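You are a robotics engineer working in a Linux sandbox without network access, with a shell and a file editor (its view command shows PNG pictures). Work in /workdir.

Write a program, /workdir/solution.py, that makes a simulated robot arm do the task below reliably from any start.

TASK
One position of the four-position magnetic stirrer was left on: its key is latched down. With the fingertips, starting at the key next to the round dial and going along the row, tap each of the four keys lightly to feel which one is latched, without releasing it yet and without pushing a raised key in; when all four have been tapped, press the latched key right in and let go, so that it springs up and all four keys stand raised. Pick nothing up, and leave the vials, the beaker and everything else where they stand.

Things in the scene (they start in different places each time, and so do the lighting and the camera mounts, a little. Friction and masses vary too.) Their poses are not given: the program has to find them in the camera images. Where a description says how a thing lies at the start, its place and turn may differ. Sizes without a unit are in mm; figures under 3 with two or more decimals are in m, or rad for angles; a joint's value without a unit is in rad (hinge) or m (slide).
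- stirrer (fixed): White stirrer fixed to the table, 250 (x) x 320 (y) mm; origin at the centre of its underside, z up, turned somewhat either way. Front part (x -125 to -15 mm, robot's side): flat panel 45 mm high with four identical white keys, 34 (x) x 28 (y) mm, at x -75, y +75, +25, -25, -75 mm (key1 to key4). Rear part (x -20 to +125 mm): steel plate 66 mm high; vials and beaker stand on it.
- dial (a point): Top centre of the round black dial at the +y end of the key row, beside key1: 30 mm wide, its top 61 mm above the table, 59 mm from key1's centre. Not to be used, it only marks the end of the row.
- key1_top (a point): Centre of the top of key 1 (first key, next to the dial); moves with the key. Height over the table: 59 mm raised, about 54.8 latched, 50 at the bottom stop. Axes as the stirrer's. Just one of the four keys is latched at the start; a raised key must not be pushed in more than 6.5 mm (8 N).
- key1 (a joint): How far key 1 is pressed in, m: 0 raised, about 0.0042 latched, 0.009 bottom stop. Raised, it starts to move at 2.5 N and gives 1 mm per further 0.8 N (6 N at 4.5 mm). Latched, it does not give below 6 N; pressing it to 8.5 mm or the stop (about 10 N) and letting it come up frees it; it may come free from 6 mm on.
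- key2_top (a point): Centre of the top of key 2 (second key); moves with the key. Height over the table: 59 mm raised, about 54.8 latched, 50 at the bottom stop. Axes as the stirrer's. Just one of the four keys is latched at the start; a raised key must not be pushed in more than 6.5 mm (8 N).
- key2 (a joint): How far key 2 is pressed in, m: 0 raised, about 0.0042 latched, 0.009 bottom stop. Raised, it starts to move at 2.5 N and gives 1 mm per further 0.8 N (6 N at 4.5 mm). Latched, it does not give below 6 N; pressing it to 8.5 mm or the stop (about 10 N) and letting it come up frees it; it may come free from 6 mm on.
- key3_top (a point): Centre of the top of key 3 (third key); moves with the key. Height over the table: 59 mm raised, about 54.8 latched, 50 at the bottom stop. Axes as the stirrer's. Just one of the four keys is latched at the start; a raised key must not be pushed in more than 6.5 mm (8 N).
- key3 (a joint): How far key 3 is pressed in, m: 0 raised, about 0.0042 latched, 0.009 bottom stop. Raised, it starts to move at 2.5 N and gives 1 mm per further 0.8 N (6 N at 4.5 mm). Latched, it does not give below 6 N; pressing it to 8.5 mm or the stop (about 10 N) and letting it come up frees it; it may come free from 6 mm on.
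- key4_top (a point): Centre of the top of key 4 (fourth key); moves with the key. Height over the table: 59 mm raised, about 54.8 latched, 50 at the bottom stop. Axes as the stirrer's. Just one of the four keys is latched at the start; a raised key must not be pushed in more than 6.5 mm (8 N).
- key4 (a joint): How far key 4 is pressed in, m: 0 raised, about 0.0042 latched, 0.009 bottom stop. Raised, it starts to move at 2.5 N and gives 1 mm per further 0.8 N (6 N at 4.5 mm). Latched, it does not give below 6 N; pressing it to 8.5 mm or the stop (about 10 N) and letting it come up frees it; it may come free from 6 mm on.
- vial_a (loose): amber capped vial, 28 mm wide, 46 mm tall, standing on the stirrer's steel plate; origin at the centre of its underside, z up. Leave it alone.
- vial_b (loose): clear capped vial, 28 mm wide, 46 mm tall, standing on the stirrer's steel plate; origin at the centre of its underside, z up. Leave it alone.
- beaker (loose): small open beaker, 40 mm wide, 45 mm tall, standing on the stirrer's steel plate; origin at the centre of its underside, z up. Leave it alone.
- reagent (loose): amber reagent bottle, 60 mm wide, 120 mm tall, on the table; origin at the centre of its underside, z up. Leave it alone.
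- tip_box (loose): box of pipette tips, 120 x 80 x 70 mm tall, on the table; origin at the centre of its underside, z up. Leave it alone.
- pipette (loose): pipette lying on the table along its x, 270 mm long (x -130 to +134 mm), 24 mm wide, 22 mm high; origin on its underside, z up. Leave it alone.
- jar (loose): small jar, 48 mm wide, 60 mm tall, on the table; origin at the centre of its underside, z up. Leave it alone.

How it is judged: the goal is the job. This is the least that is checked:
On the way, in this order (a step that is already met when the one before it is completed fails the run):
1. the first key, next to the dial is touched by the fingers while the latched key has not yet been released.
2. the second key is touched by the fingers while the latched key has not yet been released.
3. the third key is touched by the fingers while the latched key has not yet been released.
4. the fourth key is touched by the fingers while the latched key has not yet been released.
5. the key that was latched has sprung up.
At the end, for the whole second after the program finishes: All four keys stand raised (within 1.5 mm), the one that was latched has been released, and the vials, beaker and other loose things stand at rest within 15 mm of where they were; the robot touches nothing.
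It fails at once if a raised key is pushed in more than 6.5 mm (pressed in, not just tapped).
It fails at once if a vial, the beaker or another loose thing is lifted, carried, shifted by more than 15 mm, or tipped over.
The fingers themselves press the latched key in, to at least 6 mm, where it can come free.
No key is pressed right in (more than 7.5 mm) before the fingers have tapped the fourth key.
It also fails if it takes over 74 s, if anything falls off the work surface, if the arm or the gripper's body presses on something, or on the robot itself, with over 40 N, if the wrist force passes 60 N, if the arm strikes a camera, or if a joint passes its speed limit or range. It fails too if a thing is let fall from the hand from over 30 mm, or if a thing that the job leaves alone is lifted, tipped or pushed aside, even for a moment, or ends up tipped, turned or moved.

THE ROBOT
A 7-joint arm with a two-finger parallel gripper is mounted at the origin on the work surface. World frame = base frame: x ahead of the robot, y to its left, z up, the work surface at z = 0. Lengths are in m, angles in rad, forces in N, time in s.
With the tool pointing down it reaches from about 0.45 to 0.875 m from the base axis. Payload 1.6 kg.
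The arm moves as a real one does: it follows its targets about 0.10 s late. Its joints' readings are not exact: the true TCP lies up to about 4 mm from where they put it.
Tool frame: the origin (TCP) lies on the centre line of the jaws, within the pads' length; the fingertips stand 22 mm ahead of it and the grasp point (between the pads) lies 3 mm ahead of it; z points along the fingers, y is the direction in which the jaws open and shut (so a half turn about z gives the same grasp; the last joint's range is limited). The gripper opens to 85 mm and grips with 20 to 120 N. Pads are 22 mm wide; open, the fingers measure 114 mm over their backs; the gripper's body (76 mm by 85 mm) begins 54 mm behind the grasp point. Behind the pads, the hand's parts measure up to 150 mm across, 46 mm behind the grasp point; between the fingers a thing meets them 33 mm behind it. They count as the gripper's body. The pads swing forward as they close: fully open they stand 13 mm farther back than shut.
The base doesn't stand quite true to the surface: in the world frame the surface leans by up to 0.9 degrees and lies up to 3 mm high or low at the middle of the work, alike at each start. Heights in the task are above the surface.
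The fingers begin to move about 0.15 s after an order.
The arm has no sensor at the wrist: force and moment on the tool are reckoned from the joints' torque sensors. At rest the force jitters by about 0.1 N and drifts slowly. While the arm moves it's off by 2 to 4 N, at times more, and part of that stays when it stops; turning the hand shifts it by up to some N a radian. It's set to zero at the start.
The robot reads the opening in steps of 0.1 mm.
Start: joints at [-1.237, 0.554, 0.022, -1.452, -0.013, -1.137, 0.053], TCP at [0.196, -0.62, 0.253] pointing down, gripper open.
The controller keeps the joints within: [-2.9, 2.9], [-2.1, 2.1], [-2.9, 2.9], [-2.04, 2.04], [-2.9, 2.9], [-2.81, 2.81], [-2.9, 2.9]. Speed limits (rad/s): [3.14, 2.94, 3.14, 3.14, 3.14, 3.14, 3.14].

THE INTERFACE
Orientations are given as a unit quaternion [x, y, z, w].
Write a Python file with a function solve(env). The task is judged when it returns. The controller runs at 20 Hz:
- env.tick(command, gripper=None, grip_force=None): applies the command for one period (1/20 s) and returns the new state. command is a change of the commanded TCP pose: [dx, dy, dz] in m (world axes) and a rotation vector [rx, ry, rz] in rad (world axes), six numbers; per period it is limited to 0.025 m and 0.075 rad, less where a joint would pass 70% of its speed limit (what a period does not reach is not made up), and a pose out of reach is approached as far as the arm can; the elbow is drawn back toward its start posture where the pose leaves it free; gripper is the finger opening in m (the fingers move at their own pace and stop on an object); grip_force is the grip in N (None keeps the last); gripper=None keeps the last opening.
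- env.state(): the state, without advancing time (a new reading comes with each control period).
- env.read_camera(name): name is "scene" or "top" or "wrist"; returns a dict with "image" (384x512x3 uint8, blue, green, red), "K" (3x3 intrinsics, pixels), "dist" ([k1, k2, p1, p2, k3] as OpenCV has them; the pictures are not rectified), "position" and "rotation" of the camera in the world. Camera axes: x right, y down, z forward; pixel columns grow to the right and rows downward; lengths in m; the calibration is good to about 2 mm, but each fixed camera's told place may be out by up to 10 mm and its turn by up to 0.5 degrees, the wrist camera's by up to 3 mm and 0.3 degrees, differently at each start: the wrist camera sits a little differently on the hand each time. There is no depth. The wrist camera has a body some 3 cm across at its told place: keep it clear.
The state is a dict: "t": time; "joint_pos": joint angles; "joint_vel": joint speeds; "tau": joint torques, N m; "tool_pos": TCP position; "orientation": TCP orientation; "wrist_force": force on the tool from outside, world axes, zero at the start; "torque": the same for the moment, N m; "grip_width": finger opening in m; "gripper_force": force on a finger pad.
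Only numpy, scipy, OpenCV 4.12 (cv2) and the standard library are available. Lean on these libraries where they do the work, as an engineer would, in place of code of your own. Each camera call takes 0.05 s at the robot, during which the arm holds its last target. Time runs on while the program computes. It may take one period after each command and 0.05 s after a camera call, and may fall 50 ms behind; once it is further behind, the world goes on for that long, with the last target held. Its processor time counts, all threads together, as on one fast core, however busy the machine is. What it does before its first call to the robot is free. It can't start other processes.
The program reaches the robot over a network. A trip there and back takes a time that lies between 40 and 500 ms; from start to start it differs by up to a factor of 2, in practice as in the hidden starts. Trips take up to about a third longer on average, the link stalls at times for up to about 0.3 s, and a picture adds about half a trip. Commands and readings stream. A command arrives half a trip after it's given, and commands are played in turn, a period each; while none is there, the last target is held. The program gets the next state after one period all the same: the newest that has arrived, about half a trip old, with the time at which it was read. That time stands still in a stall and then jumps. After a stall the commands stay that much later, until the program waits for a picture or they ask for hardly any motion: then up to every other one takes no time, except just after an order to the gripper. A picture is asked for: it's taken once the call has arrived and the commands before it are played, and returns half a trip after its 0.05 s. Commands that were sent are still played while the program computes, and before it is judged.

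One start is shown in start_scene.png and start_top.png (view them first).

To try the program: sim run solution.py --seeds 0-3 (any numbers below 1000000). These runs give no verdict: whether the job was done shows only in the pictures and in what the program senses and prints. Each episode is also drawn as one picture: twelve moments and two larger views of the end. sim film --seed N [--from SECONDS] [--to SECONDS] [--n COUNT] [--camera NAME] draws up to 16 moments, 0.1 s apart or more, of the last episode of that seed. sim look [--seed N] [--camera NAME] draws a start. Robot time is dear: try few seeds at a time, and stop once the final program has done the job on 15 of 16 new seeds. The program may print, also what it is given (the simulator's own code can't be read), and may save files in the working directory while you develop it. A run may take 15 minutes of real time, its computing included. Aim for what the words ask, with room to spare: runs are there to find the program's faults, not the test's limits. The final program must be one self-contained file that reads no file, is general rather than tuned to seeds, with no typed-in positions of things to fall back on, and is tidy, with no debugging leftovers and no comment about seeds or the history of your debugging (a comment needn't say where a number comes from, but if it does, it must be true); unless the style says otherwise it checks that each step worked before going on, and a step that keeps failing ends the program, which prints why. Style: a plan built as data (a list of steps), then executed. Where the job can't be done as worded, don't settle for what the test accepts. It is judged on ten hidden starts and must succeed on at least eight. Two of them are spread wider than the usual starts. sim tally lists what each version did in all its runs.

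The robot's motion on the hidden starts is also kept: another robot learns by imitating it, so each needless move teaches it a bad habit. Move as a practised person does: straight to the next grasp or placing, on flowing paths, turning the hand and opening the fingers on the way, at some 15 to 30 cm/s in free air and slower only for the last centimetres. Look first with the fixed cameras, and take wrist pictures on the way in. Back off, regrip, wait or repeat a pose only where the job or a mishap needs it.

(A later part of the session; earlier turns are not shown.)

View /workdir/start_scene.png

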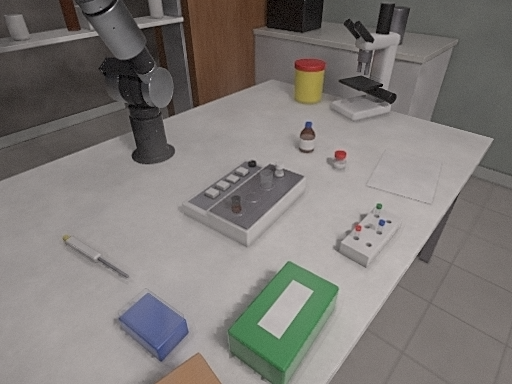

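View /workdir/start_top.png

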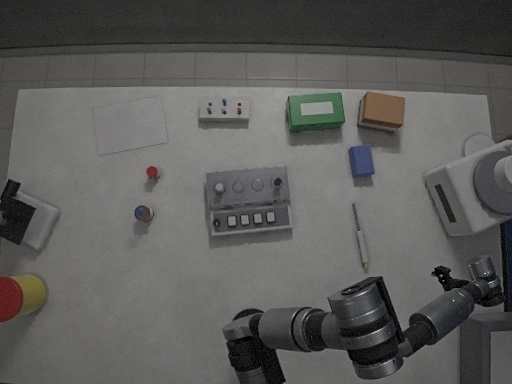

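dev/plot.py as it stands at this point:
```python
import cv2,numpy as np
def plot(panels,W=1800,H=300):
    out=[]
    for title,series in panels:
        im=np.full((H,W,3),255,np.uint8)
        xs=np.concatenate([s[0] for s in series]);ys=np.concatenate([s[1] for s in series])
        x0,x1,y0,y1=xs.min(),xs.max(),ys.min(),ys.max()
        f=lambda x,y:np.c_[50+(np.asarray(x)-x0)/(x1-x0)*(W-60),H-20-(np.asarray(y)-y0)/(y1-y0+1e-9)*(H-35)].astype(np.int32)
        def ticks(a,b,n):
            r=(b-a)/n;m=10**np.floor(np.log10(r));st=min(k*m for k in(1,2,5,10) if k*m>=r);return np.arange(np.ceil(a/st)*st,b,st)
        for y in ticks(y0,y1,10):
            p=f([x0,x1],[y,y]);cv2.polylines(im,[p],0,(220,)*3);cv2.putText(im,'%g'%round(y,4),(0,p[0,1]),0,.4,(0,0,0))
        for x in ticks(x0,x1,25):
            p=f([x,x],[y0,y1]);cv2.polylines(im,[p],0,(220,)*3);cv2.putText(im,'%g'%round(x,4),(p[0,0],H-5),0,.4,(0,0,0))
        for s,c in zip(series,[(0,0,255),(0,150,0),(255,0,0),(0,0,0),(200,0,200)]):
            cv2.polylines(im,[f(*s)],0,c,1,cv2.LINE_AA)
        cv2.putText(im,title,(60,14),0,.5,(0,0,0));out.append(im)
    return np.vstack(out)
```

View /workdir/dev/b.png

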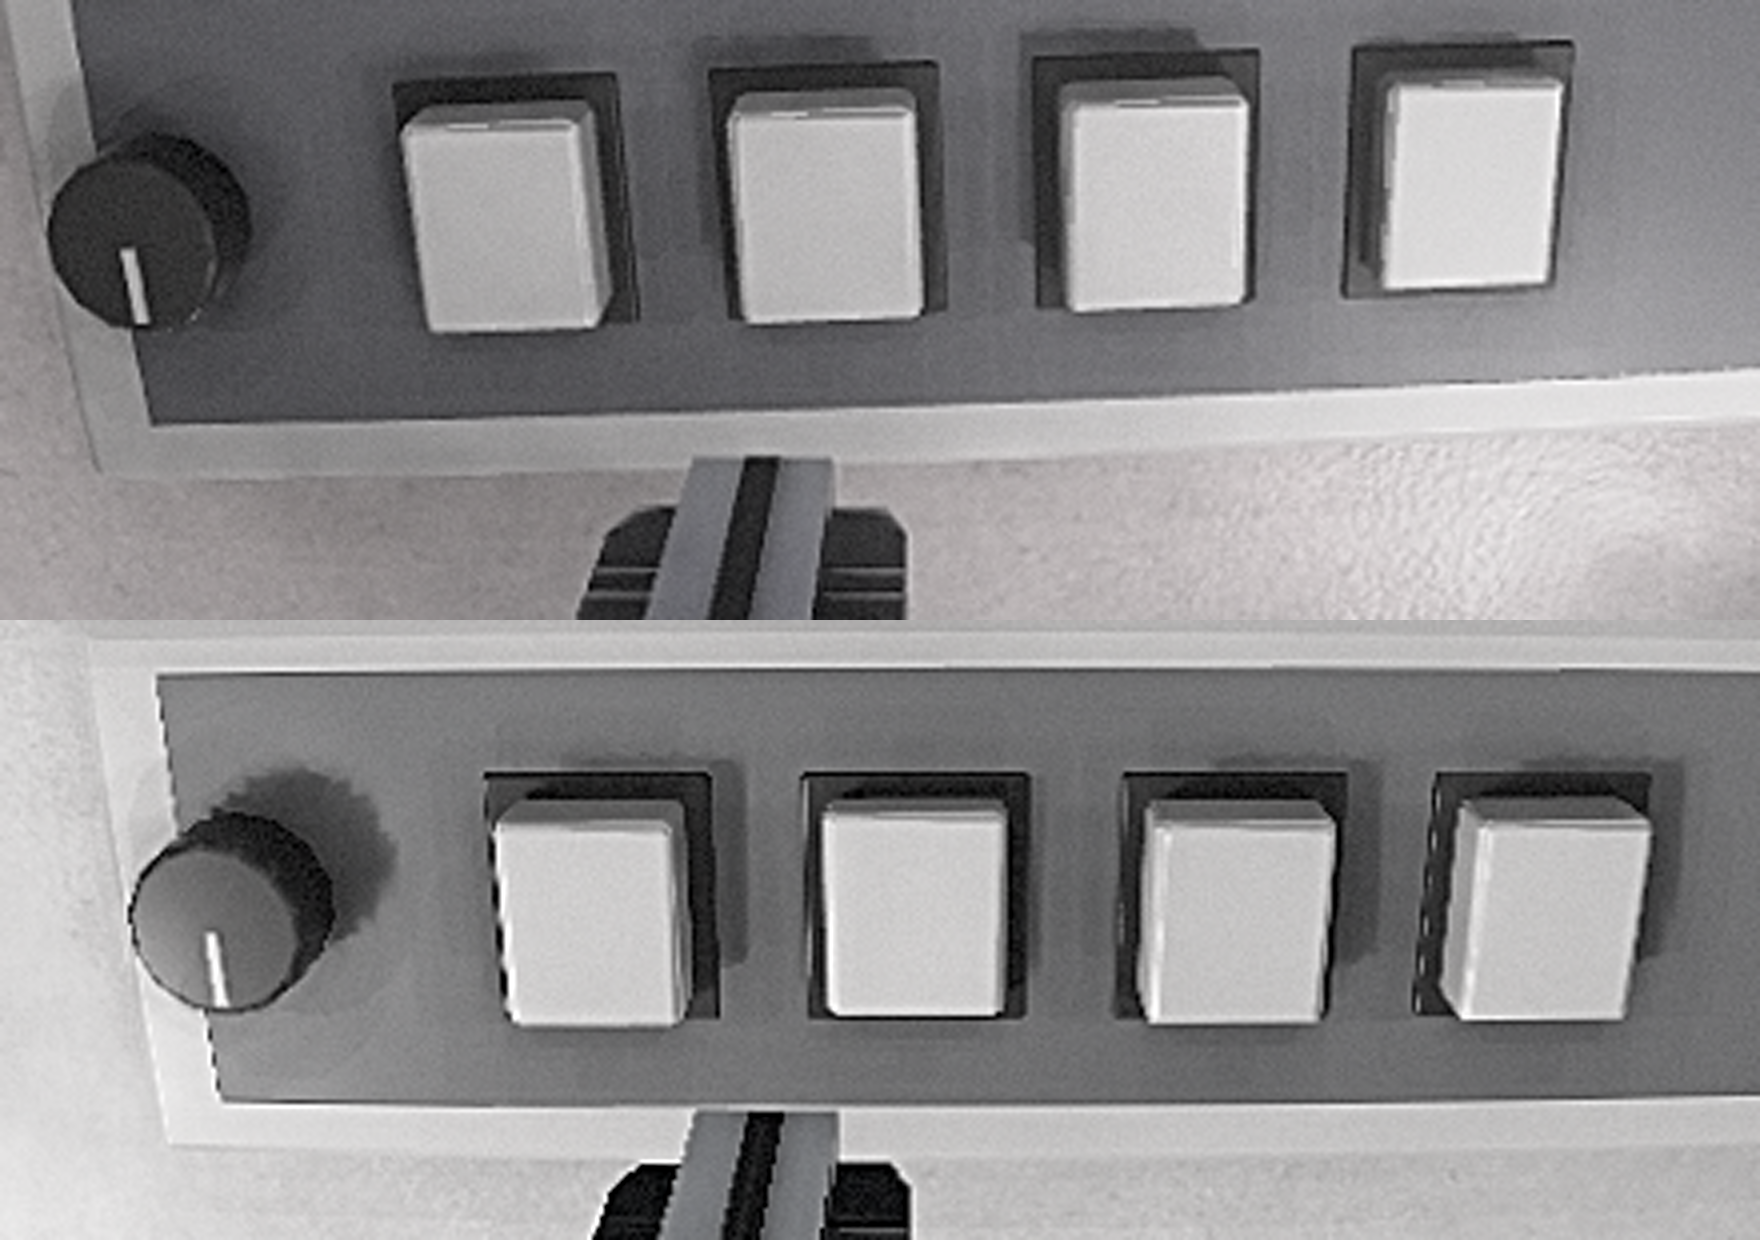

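```bash
cd /workdir; cat > dev/vision.py <<'E'
import cv2
import numpy as np
from dataclasses import dataclass
from scipy.ndimage import map_coordinates
from scipy.optimize import least_squares
from scipy.spatial.transform import Rotation

cv2.setNumThreads(1)
DT=0.05
KEY_HALF = np.array([0.017, 0.014])
KEY_Y = np.array([0.075, 0.025, -0.025, -0.075])
KEY_TOP = 0.059
LATCH_DEPTH = 0.0042
DIAL_Y = 0.134
DIAL_RADIUS = 0.015
FINGERTIP = 0.022
class StepFailed(Exception): pass

@dataclass
class Row:
    """Frame of the key row: the stirrer's axes, at the middle of the raised keys' tops."""
    centre: np.ndarray
    yaw: float

    def to_world(self, points):
        return self.centre + Rotation.from_euler("z", self.yaw).apply(points)

    def to_local(self, points):
        return Rotation.from_euler("z", -self.yaw).apply(points - self.centre)


def project(shot, points):
    """Pixel coordinates of world points in a camera's (distorted) picture."""
    local = Rotation.from_quat(shot["rotation"]).inv().apply(points.reshape(-1, 3) - shot["position"])
    pixels, _ = cv2.projectPoints(local, np.zeros(3), np.zeros(3), np.asarray(shot["K"], float),
                                  np.asarray(shot["dist"], float))
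    return pixels.reshape(*points.shape[:-1], 2)


def brightness(shot, points):
    """Grey level that the picture shows at world points."""
    grey = cv2.cvtColor(shot["image"], cv2.COLOR_BGR2GRAY).astype(np.float32)
    pixels = project(shot, points)
    return map_coordinates(grey, [pixels[..., 1], pixels[..., 0]], order=1, mode="nearest")


def row_template(cell):
    """Plan view of keys and dial (columns x, rows y), and the pixel of the row's middle."""
    fine = 4
    left, below, above = (round(size / cell) for size in (0.028, 0.100, 0.150))
    x, y = np.meshgrid(((np.arange((2 * left + 1) * fine) + 0.5) / fine - left - 0.5) * cell,
                       ((np.arange((below + above + 1) * fine) + 0.5) / fine - below - 0.5) * cell)
    off_key = np.maximum(np.abs(x) - KEY_HALF[0], np.abs(y[..., None] - KEY_Y).min(-1) - KEY_HALF[1])
    on_dial = np.hypot(x, y - DIAL_Y) < DIAL_RADIUS
    shade = np.select([off_key < 0, off_key < 0.004, on_dial], [1.0, 0.1, 0.0], 0.35).astype(np.float32)
    return cv2.resize(shade, None, fx=1 / fine, fy=1 / fine, interpolation=cv2.INTER_AREA), (left, below)


def match_row(shot, centre, reach, yaws, cell):
    """Best place of the row's template within `reach` of `centre`, over the given turns."""
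    half = round(reach / cell)
    size = 2 * half + 1
    x, y = np.meshgrid(*[np.arange(-half, half + 1) * cell] * 2)
    plan = brightness(shot, centre + np.dstack([x, y, np.zeros_like(x)]))
    template, middle = row_template(cell)
    best_score, best = -1.0, None
    for yaw in yaws:
        turn = cv2.getRotationMatrix2D((half, half), np.degrees(yaw), 1.0)
        turned = cv2.warpAffine(plan, turn, (size, size), borderValue=float(plan.mean()))
        _, score, _, corner = cv2.minMaxLoc(cv2.matchTemplate(turned, template, cv2.TM_CCOEFF_NORMED))
        if score > best_score:
            offset = (np.add(corner, middle) - half) * cell
            best_score, best = score, Row(Row(centre, yaw).to_world([*offset, 0.0]), yaw)
    print('score',best_score)
    if best_score < 0.6:
        raise StepFailed(f"no row of keys in the picture (best match {best_score:.2f})")
    return best


def find_key_edges(shot, row):
    """Points on the key edges that face away from the camera, where no key side shows.

    Returns each point's key, the outward normal of its edge (row axes) and the point
    itself, on the level of the raised keys.
    """
    camera = row.to_local(np.asarray(shot["position"]))
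    keys, normals, points = [], [], []
    for key, key_y in enumerate(KEY_Y):
        for normal in np.array([[1, 0], [-1, 0], [0, 1], [0, -1]], float):
            middle = [0.0, key_y] + normal * KEY_HALF
            if normal @ (camera[:2] - middle) < 0:
                for along in np.linspace(-0.009, 0.009, 7):
                    keys.append(key)
                    normals.append([*normal, 0.0])
                    points.append([*(middle + along * normal[::-1]), 0.0])
    keys, normals, points = np.array(keys), np.array(normals), np.array(points)
    across = np.arange(-0.007, 0.007, 0.0001)
    lines = points[:, None] + across[:, None] * normals[:, None]
    profiles = brightness(shot, row.to_world(lines.reshape(-1, 3))).reshape(len(points), -1)
    slopes = gaussian_filter1d(profiles, 5, axis=1, order=1, mode="nearest")
    return keys, normals, row.to_world(points + across[slopes.argmin(1), None] * normals)


def fit_row(shot, row):
    """Refine the row's pose on the key edges; also returns the key that looks low, or None."""
    keys, normals, seen = find_key_edges(shot, row)
    camera = np.asarray(shot["position"])
    rays = seen - camera

    def misses(pose, low_key):
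        tops = pose[2] - LATCH_DEPTH * (keys == low_key)
        hits = camera + rays * ((tops - camera[2]) / rays[:, 2])[:, None]
        local = Row(pose[:3], pose[3]).to_local(hits)
        local[:, 1] -= KEY_Y[keys]
        return (local * normals).sum(1) - np.abs(normals[:, :2]) @ KEY_HALF

    fits = {low_key: least_squares(misses, [*row.centre, row.yaw], args=(low_key,), loss="soft_l1",
                                   f_scale=0.0003, gtol=None, ftol=1e-4)
            for low_key in (None, 0, 1, 2, 3)}
    low_key = min(fits, key=lambda key: fits[key].cost)
    fit = fits[low_key]
    print([round(f.cost*1e6,2) for f in fits.values()],np.median(np.abs(fit.fun))*1e3)
    if np.median(np.abs(fit.fun)) > 0.0006:
        raise StepFailed("the key edges in the wrist picture do not fit the row")
    return Row(fit.x[:3], fit.x[3]), low_key
from scipy.ndimage import gaussian_filter1d
E
cat > dev/t4.py <<'E'
import sys,pickle,glob,time; sys.path.insert(0,'dev')
from vision import *
for f in sorted(glob.glob('dev/e1_*.pkl')):
    log,shots=pickle.load(open(f,'rb'))
    t=time.time();r0=match_row(shots[0],np.array([.6,0,KEY_TOP]),.5,np.radians(np.arange(-90,91,3)),.004);print(r0,time.time()-t)
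    for s in shots[1:3]:
        t=time.time();r=match_row(s,r0.centre,.2,r0.yaw+np.radians(np.arange(-6,6.1,1.5)),.002);print(r,time.time()-t)
        t=time.time();print(fit_row(s,r),time.time()-t)
E
python3 dev/t4.py
```

```text
score 0.8559015989303589
Row(centre=array([0.4934866 , 0.10814295, 0.059     ]), yaw=np.float64(-0.47123889803846897)) 0.08159017562866211
score 0.7440986633300781
Row(centre=array([0.50059482, 0.10935671, 0.059     ]), yaw=np.float64(-0.41887902047863906)) 0.02692580223083496
[np.float64(4.04), np.float64(5.85), np.float64(7.15), np.float64(8.97), np.float64(0.23)] 0.06484423283368429
(Row(centre=array([0.49831971, 0.11083115, 0.0512981 ]), yaw=np.float64(-0.4312837614100136)), 3) 0.025301694869995117
score 0.7450161576271057
Row(centre=array([0.50059482, 0.10935671, 0.059     ]), yaw=np.float64(-0.41887902047863906)) 0.016831636428833008
[np.float64(4.29), np.float64(6.11), np.float64(7.34), np.float64(9.24), np.float64(0.36)] 0.06459708673481508
(Row(centre=array([0.49830377, 0.1108351 , 0.05126699]), yaw=np.float64(-0.43117208836776816)), 3) 0.017563343048095703
score 0.8869844079017639
Row(centre=array([ 0.53494618, -0.08768124,  0.059     ]), yaw=np.float64(-0.7853981633974483)) 0.06726408004760742
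score 0.6806840896606445
Row(centre=array([ 0.52363247, -0.08485281,  0.059     ]), yaw=np.float64(-0.7853981633974483)) 0.021102190017700195
[np.float64(3.64), np.float64(8.51), np.float64(0.46), np.float64(8.15), np.float64(9.32)] 0.09425273993285757
(Row(centre=array([ 0.52166545, -0.08364003,  0.05323046]), yaw=np.float64(-0.7808999396481052)), 1) 0.01861262321472168
score 0.6868842840194702
Row(centre=array([ 0.52363247, -0.08485281,  0.059     ]), yaw=np.float64(-0.7853981633974483)) 0.017371177673339844
[np.float64(4.3), np.float64(8.74), np.float64(0.51), np.float64(9.35), np.float64(9.53)] 0.08041559696651823
(Row(centre=array([ 0.52166524, -0.08372514,  0.05328586]), yaw=np.float64(-0.7845799178511229)), 1) 0.017864227294921875
```

```bash
cd /workdir; python3 - <<'E'
import pickle,glob,numpy as np
for f in sorted(glob.glob('dev/e1_*.pkl')):
    log,shots=pickle.load(open(f,'rb'))
    for i in (69,120,-1): print(np.round(log[i]['joint_pos'],2),np.hypot(*log[i]['tool_pos'][:2]),log[i]['tool_pos'][2])
E
cat > solution.py <<'E'
"""Tap the stirrer's four keys to feel which one is latched, then release that one.

The top camera finds the key row and a wrist picture on the way in refines it. The shut
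fingertips then feel the height of each key; the lowest is pressed to its stop and let go.
A last wrist picture checks that all four keys stand raised.
"""
from dataclasses import dataclass

import cv2
import numpy as np
from scipy.interpolate import BPoly
from scipy.ndimage import gaussian_filter1d, map_coordinates
from scipy.optimize import least_squares
from scipy.spatial.transform import Rotation

cv2.setNumThreads(1)

# Stirrer, in m. Keys are counted from 0, starting at the dial.
KEY_HALF = np.array([0.017, 0.014])
KEY_Y = np.array([0.075, 0.025, -0.025, -0.075])
KEY_TOP = 0.059
LATCH_DEPTH = 0.0042
STOP_DEPTH = 0.009
DIAL_Y = 0.134
DIAL_RADIUS = 0.015

# Robot.
PERIOD = 0.05
FINGERTIP = 0.022
GRIP_FORCE = 40.0
REACH = (0.45, 0.875)
UP = np.array([0.0, 0.0, 1.0])

# Motion and touch, in m, m/s and N.
TRAVEL_SPEED = 0.22
FEEL_SPEED = 0.004
PRESS_SPEED = 0.008
LOOK_POINT = np.array([0.0, 0.03, 0.085])   # fingertips in the row's frame
SEEN_MARGIN = 0.012      # doubt about a key's height when it has only been seen
FELT_MARGIN = 0.004      # and once a key has been felt
TOUCH_FORCE = 1.8
STOP_FORCE = 12.0
ATTEMPTS = 3


class StepFailed(Exception):
    """A step did not have the result that it should have had."""


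# ---------------------------------------------------------------- vision

@@VISION@@

# ---------------------------------------------------------------- motion

def pointing_down(yaw):
    return Rotation.from_euler("xz", [np.pi, yaw])


class Arm:
    """Streams poses of the shut fingertips, with the tool pointing down."""

    def __init__(self, env):
        self.env = env
        self.state = env.state()
        self.target = self.tip
        self.rotation = Rotation.from_quat(self.state["orientation"])

    @property
    def tip(self):
        return self.state["tool_pos"] - FINGERTIP * UP

    @property
    def push(self):
        return self.state["wrist_force"][2]

    def command(self, target, rotation=None):
        rotation = self.rotation if rotation is None else rotation
        change = np.r_[target - self.target, (rotation * self.rotation.inv()).as_rotvec()]
        self.state = self.env.tick(change, gripper=0.0, grip_force=GRIP_FORCE)
        self.target, self.rotation = target, rotation

    def follow(self, path, duration, yaw):
        """Run along path(u), u from 0 to 1, turning the hand to `yaw` on the way."""
        first = self.rotation
        turn = (pointing_down(yaw) * first.inv()).as_rotvec()
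        for u in np.linspace(0, 1, int(np.ceil(duration / PERIOD)) + 1)[1:]:
            self.command(path(u), Rotation.from_rotvec(turn * (3 - 2 * u) * u * u) * first)

    def swing(self, goal, yaw):
        """Travel round the base to `goal`, losing height late."""
        start, end = ([np.hypot(*p[:2]), np.arctan2(p[1], p[0]), p[2]] for p in (self.target, goal))
        curve = BPoly(np.array([start, start, [*end[:2], start[2]], end])[:, None], [0, 1])

        def path(u):
            radius, bearing, height = curve(u)
            return np.array([radius * np.cos(bearing), radius * np.sin(bearing), height])

        self.follow(path, 0.4 + np.linalg.norm(goal - self.target) / TRAVEL_SPEED, yaw)

    def hop(self, goal, yaw, lift=0.0, landing_speed=0.0):
        """Move in one arc: rise by about `lift`, and come straight down on `goal`."""
        start = self.target
        duration = 0.6 + np.linalg.norm(goal - start) / TRAVEL_SPEED
        landing = goal + landing_speed * duration / 6 * UP
        controls = [start, start + 0.5 * lift * UP, start + 2 * lift * UP,
                    (start + goal) / 2 + lift * UP, 2 * landing - goal + 0.5 * lift * UP, landing, goal]
        self.follow(BPoly(np.array(controls)[:, None], [0, 1]), duration, yaw)

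    def sink(self, speed):
        """One period's descent; none while the readings stand still."""
        before = self.state["t"]
        self.command(self.target - speed * PERIOD * UP)
        while self.state["t"] == before:
            self.command(self.target)

    def feel(self, floor):
        """Sink until the force steps up; returns the height and the free-air force there."""
        heights, forces = [], []
        while self.target[2] > floor:
            self.sink(FEEL_SPEED)
            heights.append(self.tip[2])
            forces.append(self.push)
            if len(forces) > 7:
                free = np.median(forces[-9:-2])
                if self.push - free > TOUCH_FORCE:
                    return heights[-1], free
        raise StepFailed("the fingertips met no key")


# ---------------------------------------------------------------- the job

class Job:
    """What is known so far, and the steps that the plan is made of."""

    def __init__(self, env):
        self.env = env
        self.arm = Arm(env)
        self.row = None
        self.heights = {}
        self.latched = None

    def locate(self):
        shot = self.env.read_camera("top")
        middle = np.array([np.mean(REACH), 0.0, KEY_TOP])
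        self.row = match_row(shot, middle, 0.55, np.radians(np.arange(-90, 91, 3)), 0.004)

    def approach(self):
        self.arm.swing(self.row.to_world(LOOK_POINT), self.row.yaw)

    def look(self):
        shot = self.env.read_camera("wrist")
        yaws = self.row.yaw + np.radians(np.arange(-6, 7, 1.5))
        return fit_row(shot, match_row(shot, self.row.centre, 0.2, yaws, 0.002))

    def refine(self):
        self.row, low = self.look()
        print(self.row, low)

    def above(self, key, height):
        return np.r_[self.row.to_world([0.0, KEY_Y[key], 0.0])[:2], height]

    def tap(self, key):
        if self.heights:
            level, margin, lift = max(self.heights.values()), FELT_MARGIN, 0.008
            if key == 1:
                margin += LATCH_DEPTH
        else:
            level, margin, lift = self.row.centre[2], SEEN_MARGIN, 0.0
        self.arm.hop(self.above(key, level + margin), self.row.yaw, lift, FEEL_SPEED)
        self.heights[key], _ = self.arm.feel(level - margin - LATCH_DEPTH)
        print(key, self.heights[key], self.arm.state["t"])

    def choose(self):
        self.latched = min(self.heights, key=self.heights.get)

    def press(self):
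        arm, top = self.arm, self.heights[self.latched]
        arm.hop(self.above(self.latched, top + FELT_MARGIN), self.row.yaw, 0.012, FEEL_SPEED)
        top, free = arm.feel(top - FELT_MARGIN)
        while arm.push - free < STOP_FORCE and arm.target[2] > top - 0.009:
            arm.sink(PRESS_SPEED)
        arm.hop(self.row.to_world(LOOK_POINT), self.row.yaw, 0.02)
        print(self.look())


PLAN = [
    ("find the key row from above", Job.locate, ()),
    ("move over the row", Job.approach, ()),
    ("measure the row with the wrist camera", Job.refine, ()),
    *[(f"tap key {key + 1}", Job.tap, (key,)) for key in range(len(KEY_Y))],
    ("decide which key is latched", Job.choose, ()),
    ("release the latched key", Job.press, ()),
]


def solve(env):
    job = Job(env)
    for name, step, arguments in PLAN:
        try:
            step(job, *arguments)
        except StepFailed as failure:
            print(name, failure)
            return
E
python3 - <<'E'
v=open('dev/vision.py').read()
v=v[v.index('@dataclass'):v.rindex('from scipy.ndimage')].replace('< 0.6:','< 0.5:')
s=open('solution.py').read().replace('@@VISION@@',v)
open('solution.py','w').write(s)
E
cat > dev/wrap.py <<'E'

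import pickle as _p, time as _t
_solve=solve
class _Env:
    def __init__(s,e): s.e=e; s.log=[]; s.shots=[]; s.cmd=e.state()['tool_pos'].copy()
    def state(s): return s.e.state()
    def tick(s,c,**k):
        s.cmd=s.cmd+c[:3]; st=s.e.tick(c,**k); s.log.append(dict(st,cmd=s.cmd)); return st
    def read_camera(s,n):
        d=s.e.read_camera(n); s.shots.append(d); return d
def solve(env):
    e=_Env(env)
    try: _solve(e)
    finally: _p.dump((e.log,e.shots),open('/workdir/dev/log_%d.pkl'%(_t.time()*1000),'wb'))
E
cat > dev/t5.py <<'E'
import sys,pickle,glob; sys.path.insert(0,'dev')
from plot import *
P=[]
for f in sorted(glob.glob('dev/log_*.pkl'))[-int(sys.argv[1]):]:
    log,shots=pickle.load(open(f,'rb'))
    g=lambda k:np.array([l[k] for l in log])
    t=g('t');F=g('wrist_force');z=g('tool_pos')[:,2]*1e3-22;m=z<75
    P+=[('F',[(t[m],F[m,2])]),('z',[(t[m],z[m]),(t[m],g('cmd')[m,2]*1e3-22)])]
cv2.imwrite('dev/a.png',plot(P))
E
cat solution.py dev/wrap.py > dev/run.py; sim run dev/run.py --seeds 2,4; python3 dev/t5.py 2
```

View /workdir/dev/a.png

```text
[ 0.17  0.41  0.17 -1.91 -0.09 -0.82  0.86] 0.5257841041442319 0.17477245376771777
[ 0.34  0.55  0.04 -1.84 -0.03 -0.75  0.87] 0.5549436761712871 0.12537945792903005
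[ 0.31  0.47 -0.21 -2.03  0.15 -0.66  0.48] 0.4607464079227852 0.12790856340709286
[-0.15  0.48  0.1  -1.81 -0.06 -0.86  0.77] 0.5615419164834418 0.17374411707616705
[-0.02  0.6   0.02 -1.75 -0.02 -0.8   0.8 ] 0.5894634022344545 0.12535248364584495
[-0.16  0.49 -0.08 -1.95  0.06 -0.69  0.51] 0.5021188650090275 0.12734736663604865
seed 2: ran (23.26 s, 0.07 s of it while the program computed)
  peaks (forces smoothed over 0.04 s; joint_speed as a share of its limit): {'wrist_N': 35.47, 'joint_speed': 0.15}
  printed:
    score 0.8876580595970154
    score 0.6738384962081909
    [np.float64(3.35), np.float64(8.54), np.float64(0.59), np.float64(8.05), np.float64(8.39)] 0.10661025823460735
    Row(centre=array([ 0.52172221, -0.08366706,  0.05303758]), yaw=np.float64(-0.7811810657916558)) 1
    0 0.056619842554155454 7.4917
    1 0.05200829342477769 12.0
    2 0.05613770531523752 14.4
    3 0.05565567083381089 16.95
    score 0.7674945592880249
    [np.float64(0.4), np.float64(4.2), np.float64(4.42), np.float64(4.79), np.float64(4.42)] 0.07719589682688571
    (Row(centre=array([ 0.52171718, -0.08392586,  0.05312183]), yaw=np.float64(-0.7827681778557078)), None)
seed 4: ran (22.88 s, 0.07 s of it while the program computed)
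  peaks (forces smoothed over 0.04 s; joint_speed as a share of its limit): {'wrist_N': 33.26, 'joint_speed': 0.16}
  printed:
    score 0.8510147333145142
    score 0.7370700836181641
    [np.float64(4.17), np.float64(6.01), np.float64(7.3), np.float64(9.16), np.float64(0.25)] 0.057521089765561785
    Row(centre=array([0.4982913 , 0.11084675, 0.05125855]), yaw=np.float64(-0.43146821305871363)) 3
    0 0.0566808564721857 7.95
    1 0.056611106161541545 11.2917
    2 0.05642866130785031 13.6417
    3 0.05169040564450216 17.2
    score 0.8342219591140747
    [np.float64(0.22), np.float64(4.23), np.float64(4.08), np.float64(4.01), np.float64(5.12)] 0.07224003744241148
    (Row(centre=array([0.49829242, 0.11071697, 0.0510172 ]), yaw=np.float64(-0.43224044572127773)), None)
seed 2 drawn, picture: /workdir/pics/film_6_2.png
seed 4 drawn, picture: /workdir/pics/film_6_4.png
2 run
```

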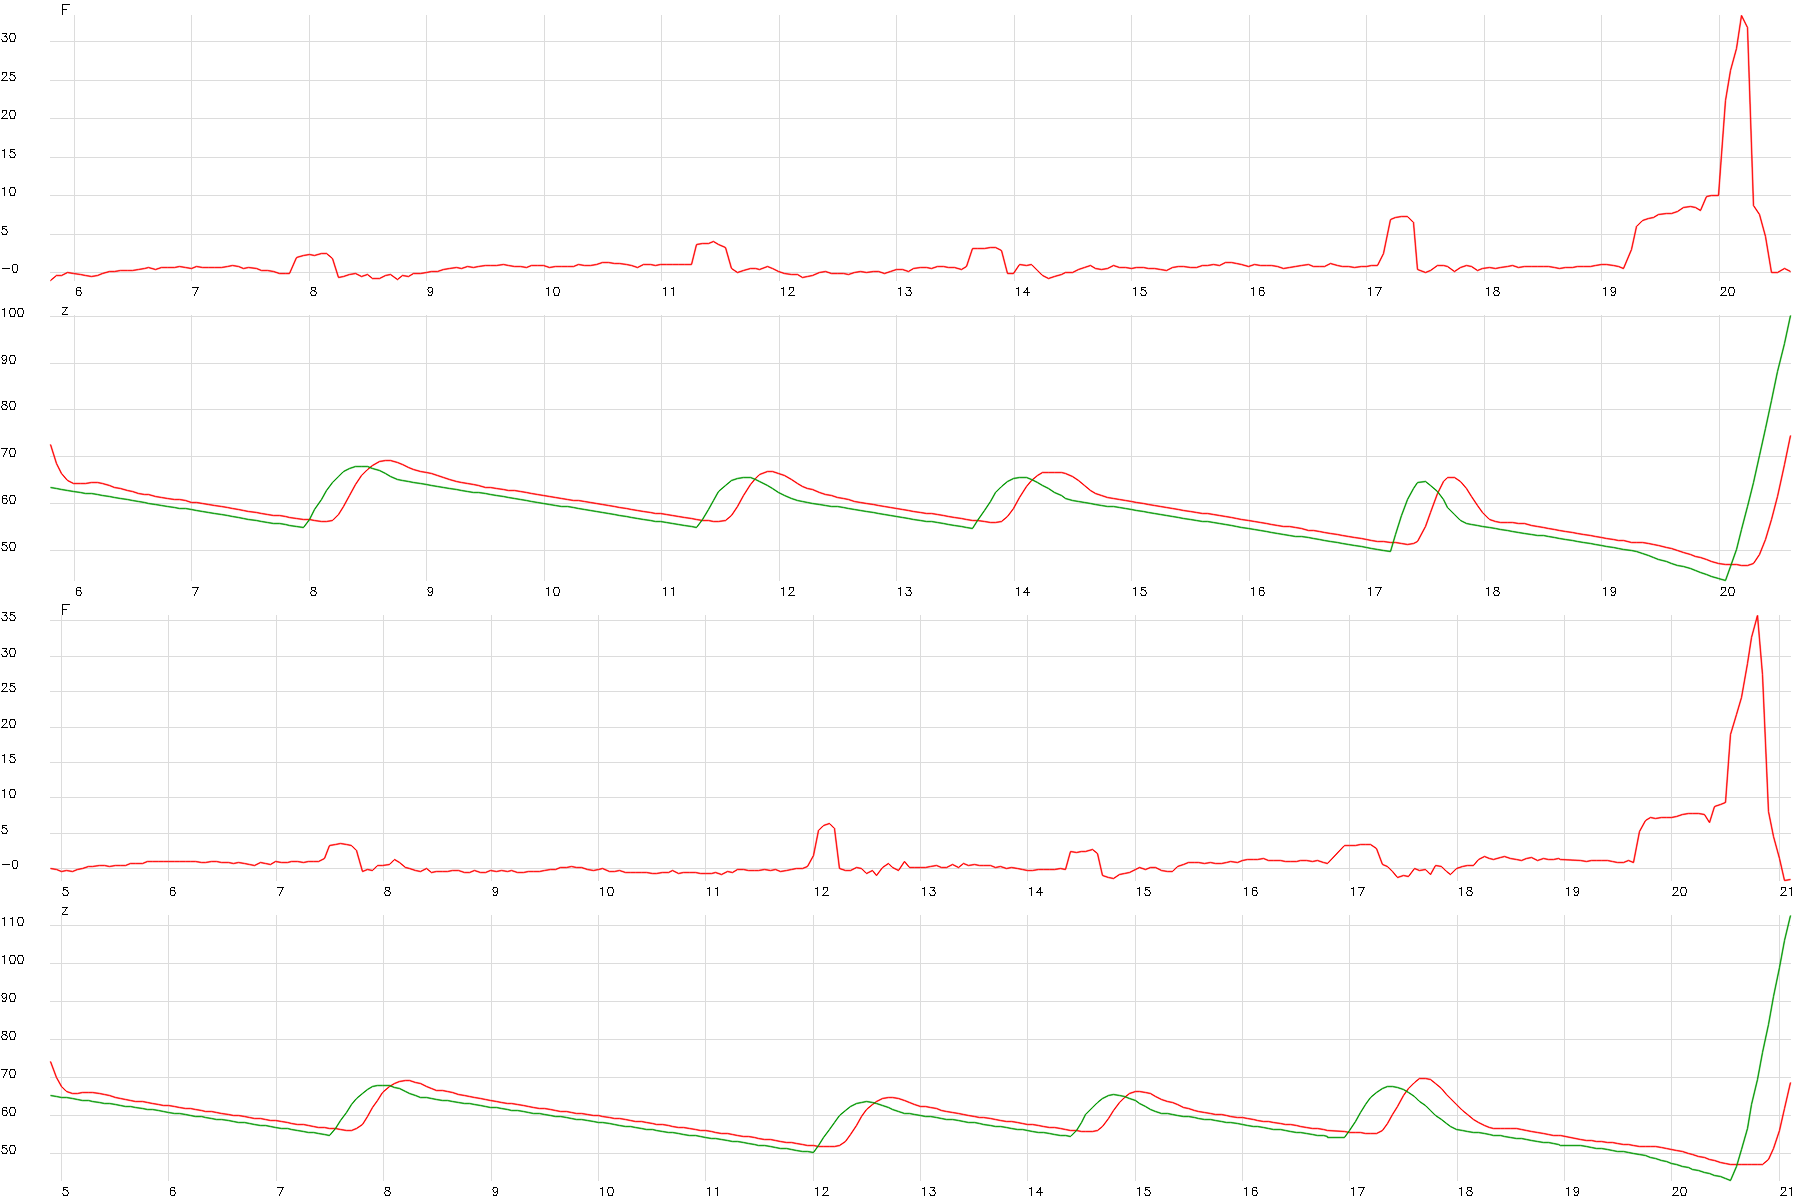

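```bash
cd /workdir; sim film --seed 2 --from 7.3 --to 21 --n 12 --camera wrist; for s in $(seq 100 139); do sim look --seed $s --camera top; done > dev/looks.txt; cat > dev/t6.py <<'E'
import sys,pickle,glob; sys.path.insert(0,'.')
from solution import *
import io,contextlib
d=pickle.load(open(sorted(glob.glob('dev/cap_*.pkl'))[0],'rb'))['top']
for l in open('dev/looks.txt'):
    r=match_row(dict(d,image=cv2.imread(l.split()[-1])),np.array([.66,0,KEY_TOP]),.55,np.radians(np.arange(-90,91,3)),.004)
    k=r.to_world(np.c_[np.zeros(4),KEY_Y,np.zeros(4)])
    print('   ',np.round(r.centre[:2],3),round(np.degrees(r.yaw)),np.round(np.hypot(k[:,0],k[:,1]).min(),3))
L=[l for f in glob.glob('dev/log_*.pkl')+glob.glob('dev/e1_*.pkl') for l in pickle.load(open(f,'rb'))[0]]
p=np.array([l['tool_pos'] for l in L]);q=np.array([l['joint_pos'] for l in L]);r=np.hypot(p[:,0],p[:,1])
A=lambda r,z:np.c_[r*0+1,r*r,r,z,z*z]
c=np.linalg.lstsq(A(r,p[:,2]),np.cos(q[:,3]),rcond=None)[0];print(np.abs(A(r,p[:,2])@c-np.cos(q[:,3])).max())
for z in(.07,.1,.165):
    rr=np.arange(.38,.55,.001);print(z,rr[np.argmax(A(rr,rr*0+z)@c>np.cos(2.04))])
print(c)
E
python3 dev/t6.py | paste - -
```

```text
picture: /workdir/pics/part_0_2.png
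score 0.8776840567588806	    [ 0.526 -0.015] -30 0.496
score 0.887099027633667	    [ 0.443 -0.109] -27 0.445
score 0.9102529287338257	    [0.559 0.087] 3 0.563
score 0.8330459594726562	    [ 0.508 -0.144] 15 0.494
score 0.916266143321991	    [0.594 0.185] -18 0.582
score 0.8576715588569641	    [0.461 0.052] 12 0.462
score 0.8672882914543152	    [ 0.488 -0.08 ] 0 0.488
score 0.7181161046028137	    [ 0.508 -0.042] -15 0.502
score 0.9025315046310425	    [0.531 0.011] -21 0.508
score 0.8586159348487854	    [0.583 0.189] -18 0.572
score 0.9074878096580505	    [0.549 0.097] 6 0.557
score 0.9074320793151855	    [ 0.424 -0.156] -15 0.45
score 0.8602150082588196	    [0.543 0.108] -9 0.533
score 0.8418917059898376	    [ 0.466 -0.143] -27 0.48
score 0.8909426927566528	    [0.444 0.007] -6 0.441
score 0.8897140622138977	    [ 0.499 -0.06 ] -15 0.498
score 0.882043719291687	    [ 0.441 -0.023] 6 0.436
score 0.8814936280250549	    [ 0.487 -0.071] -21 0.481
score 0.8686359524726868	    [0.548 0.069] 6 0.553
score 0.8881698846817017	    [0.539 0.098] -21 0.513
score 0.8952375054359436	    [ 0.521 -0.208] 6 0.53
score 0.8597379326820374	    [0.482 0.046] -12 0.467
score 0.8223749399185181	    [0.553 0.011] -6 0.548
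score 0.8465526700019836	    [ 0.533 -0.081] -18 0.532
score 0.9032548069953918	    [0.589 0.028] 21 0.571
score 0.8804958462715149	    [0.6   0.076] 0 0.6
score 0.8792044520378113	    [0.433 0.156] 36 0.445
score 0.8839589357376099	    [0.544 0.032] 0 0.544
score 0.8470359444618225	    [0.542 0.03 ] 9 0.54
score 0.9060256481170654	    [ 0.439 -0.137] -12 0.458
score 0.8158556222915649	    [ 0.515 -0.008] -3 0.515
score 0.8830296397209167	    [ 0.563 -0.006] -6 0.561
score 0.8860597610473633	    [0.505 0.085] 9 0.512
score 0.8166633248329163	    [0.461 0.047] 27 0.442
score 0.9098347425460815	    [0.61  0.115] -3 0.607
score 0.8300232291221619	    [ 0.489 -0.058] 15 0.47
score 0.8974965810775757	    [ 0.489 -0.035] 21 0.464
score 0.828965961933136	    [ 0.555 -0.128] -24 0.56
score 0.8185985088348389	    [0.6   0.132] 0 0.603
score 0.8496828079223633	    [ 0.471 -0.   ] -6 0.469
0.06242821656657099	0.07 0.4630000000000001
0.1 0.45600000000000007	0.165 0.42200000000000004
[ 0.59932579  7.43348153 -5.72141728 -0.05516973  1.78844211]
```

View /workdir/pics/part_0_2.png

```bash
cd /workdir; cat > dev/t7.py <<'E'
import pickle,glob,numpy as np
from scipy.spatial.transform import Rotation as R
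from scipy.optimize import least_squares
L=[l for f in glob.glob('dev/log_*.pkl')+glob.glob('dev/e1_*.pkl') for l in pickle.load(open(f,'rb'))[0]][::5]
p=np.array([l['tool_pos'] for l in L]);q=np.array([l['joint_pos'] for l in L]);o=R.from_quat([l['orientation'] for l in L])
# chain z y z y z y z, link offsets linear
import itertools
for sg in itertools.product([1,-1],repeat=3):
    Rs=[R.identity(len(q))];ax='zyzyzyz';s=[1,sg[0],1,sg[1],1,sg[2],1]
    for i in range(7): Rs.append(Rs[-1]*R.from_euler(ax[i],s[i]*q[:,i:i+1]))
    e=(Rs[-1].inv()*o); sp=(e*e[0].inv()).magnitude().max()
    if sp<.05:
        A=np.stack([Rs[0].apply([0,0,1]),Rs[3].apply([0,0,1]),Rs[3].apply([1,0,0]),Rs[5].apply([0,0,1]),Rs[7].apply([0,0,1])],-1).reshape(-1,5)
        c=np.linalg.lstsq(A,p.ravel(),rcond=None)[0];print(sg,sp,c,np.abs(A@c-p.ravel()).max())
E
python3 dev/t7.py; cp $(sed -n 8p dev/looks.txt | cut -d' ' -f2) dev/b.png
```

View /workdir/dev/b.png

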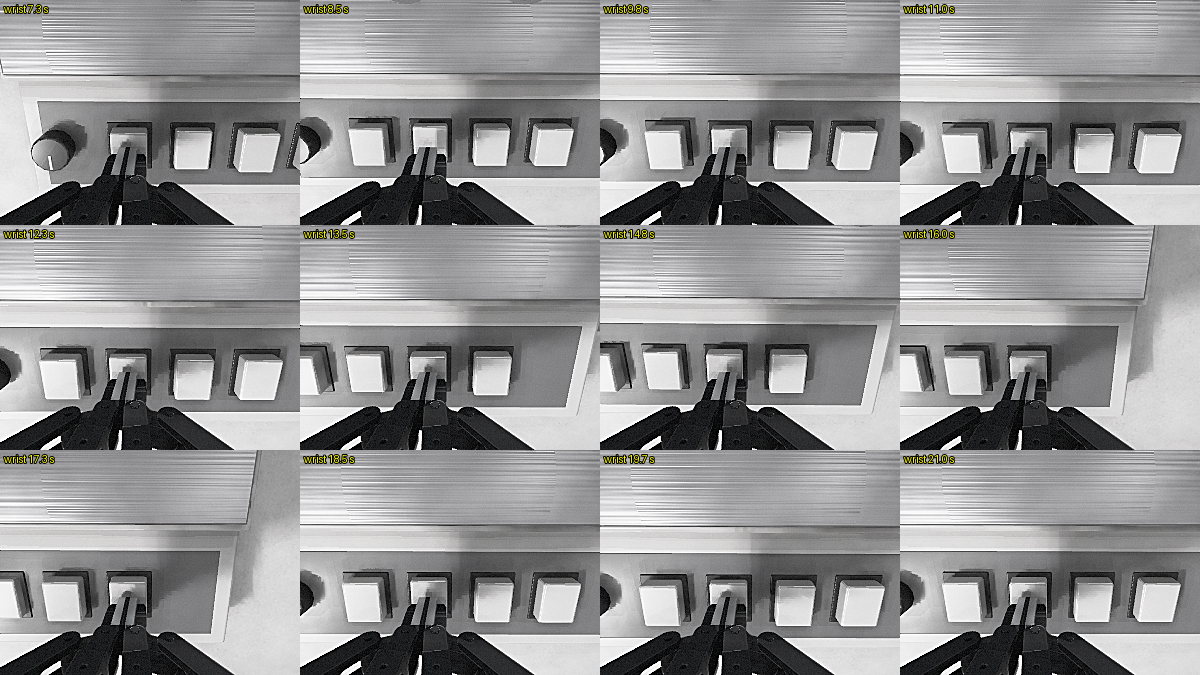

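```text
(1, -1, -1) 6.537722519010331e-16 [12.23701855  0.47702118 -0.03204569  0.46050414 12.19777057] 0.05054088228559733
(-1, 1, 1) 0.011662263888111972 [-5.25516223 -0.2770614   0.49502122  0.04587044 -5.39363925] 0.18185211980210633
```

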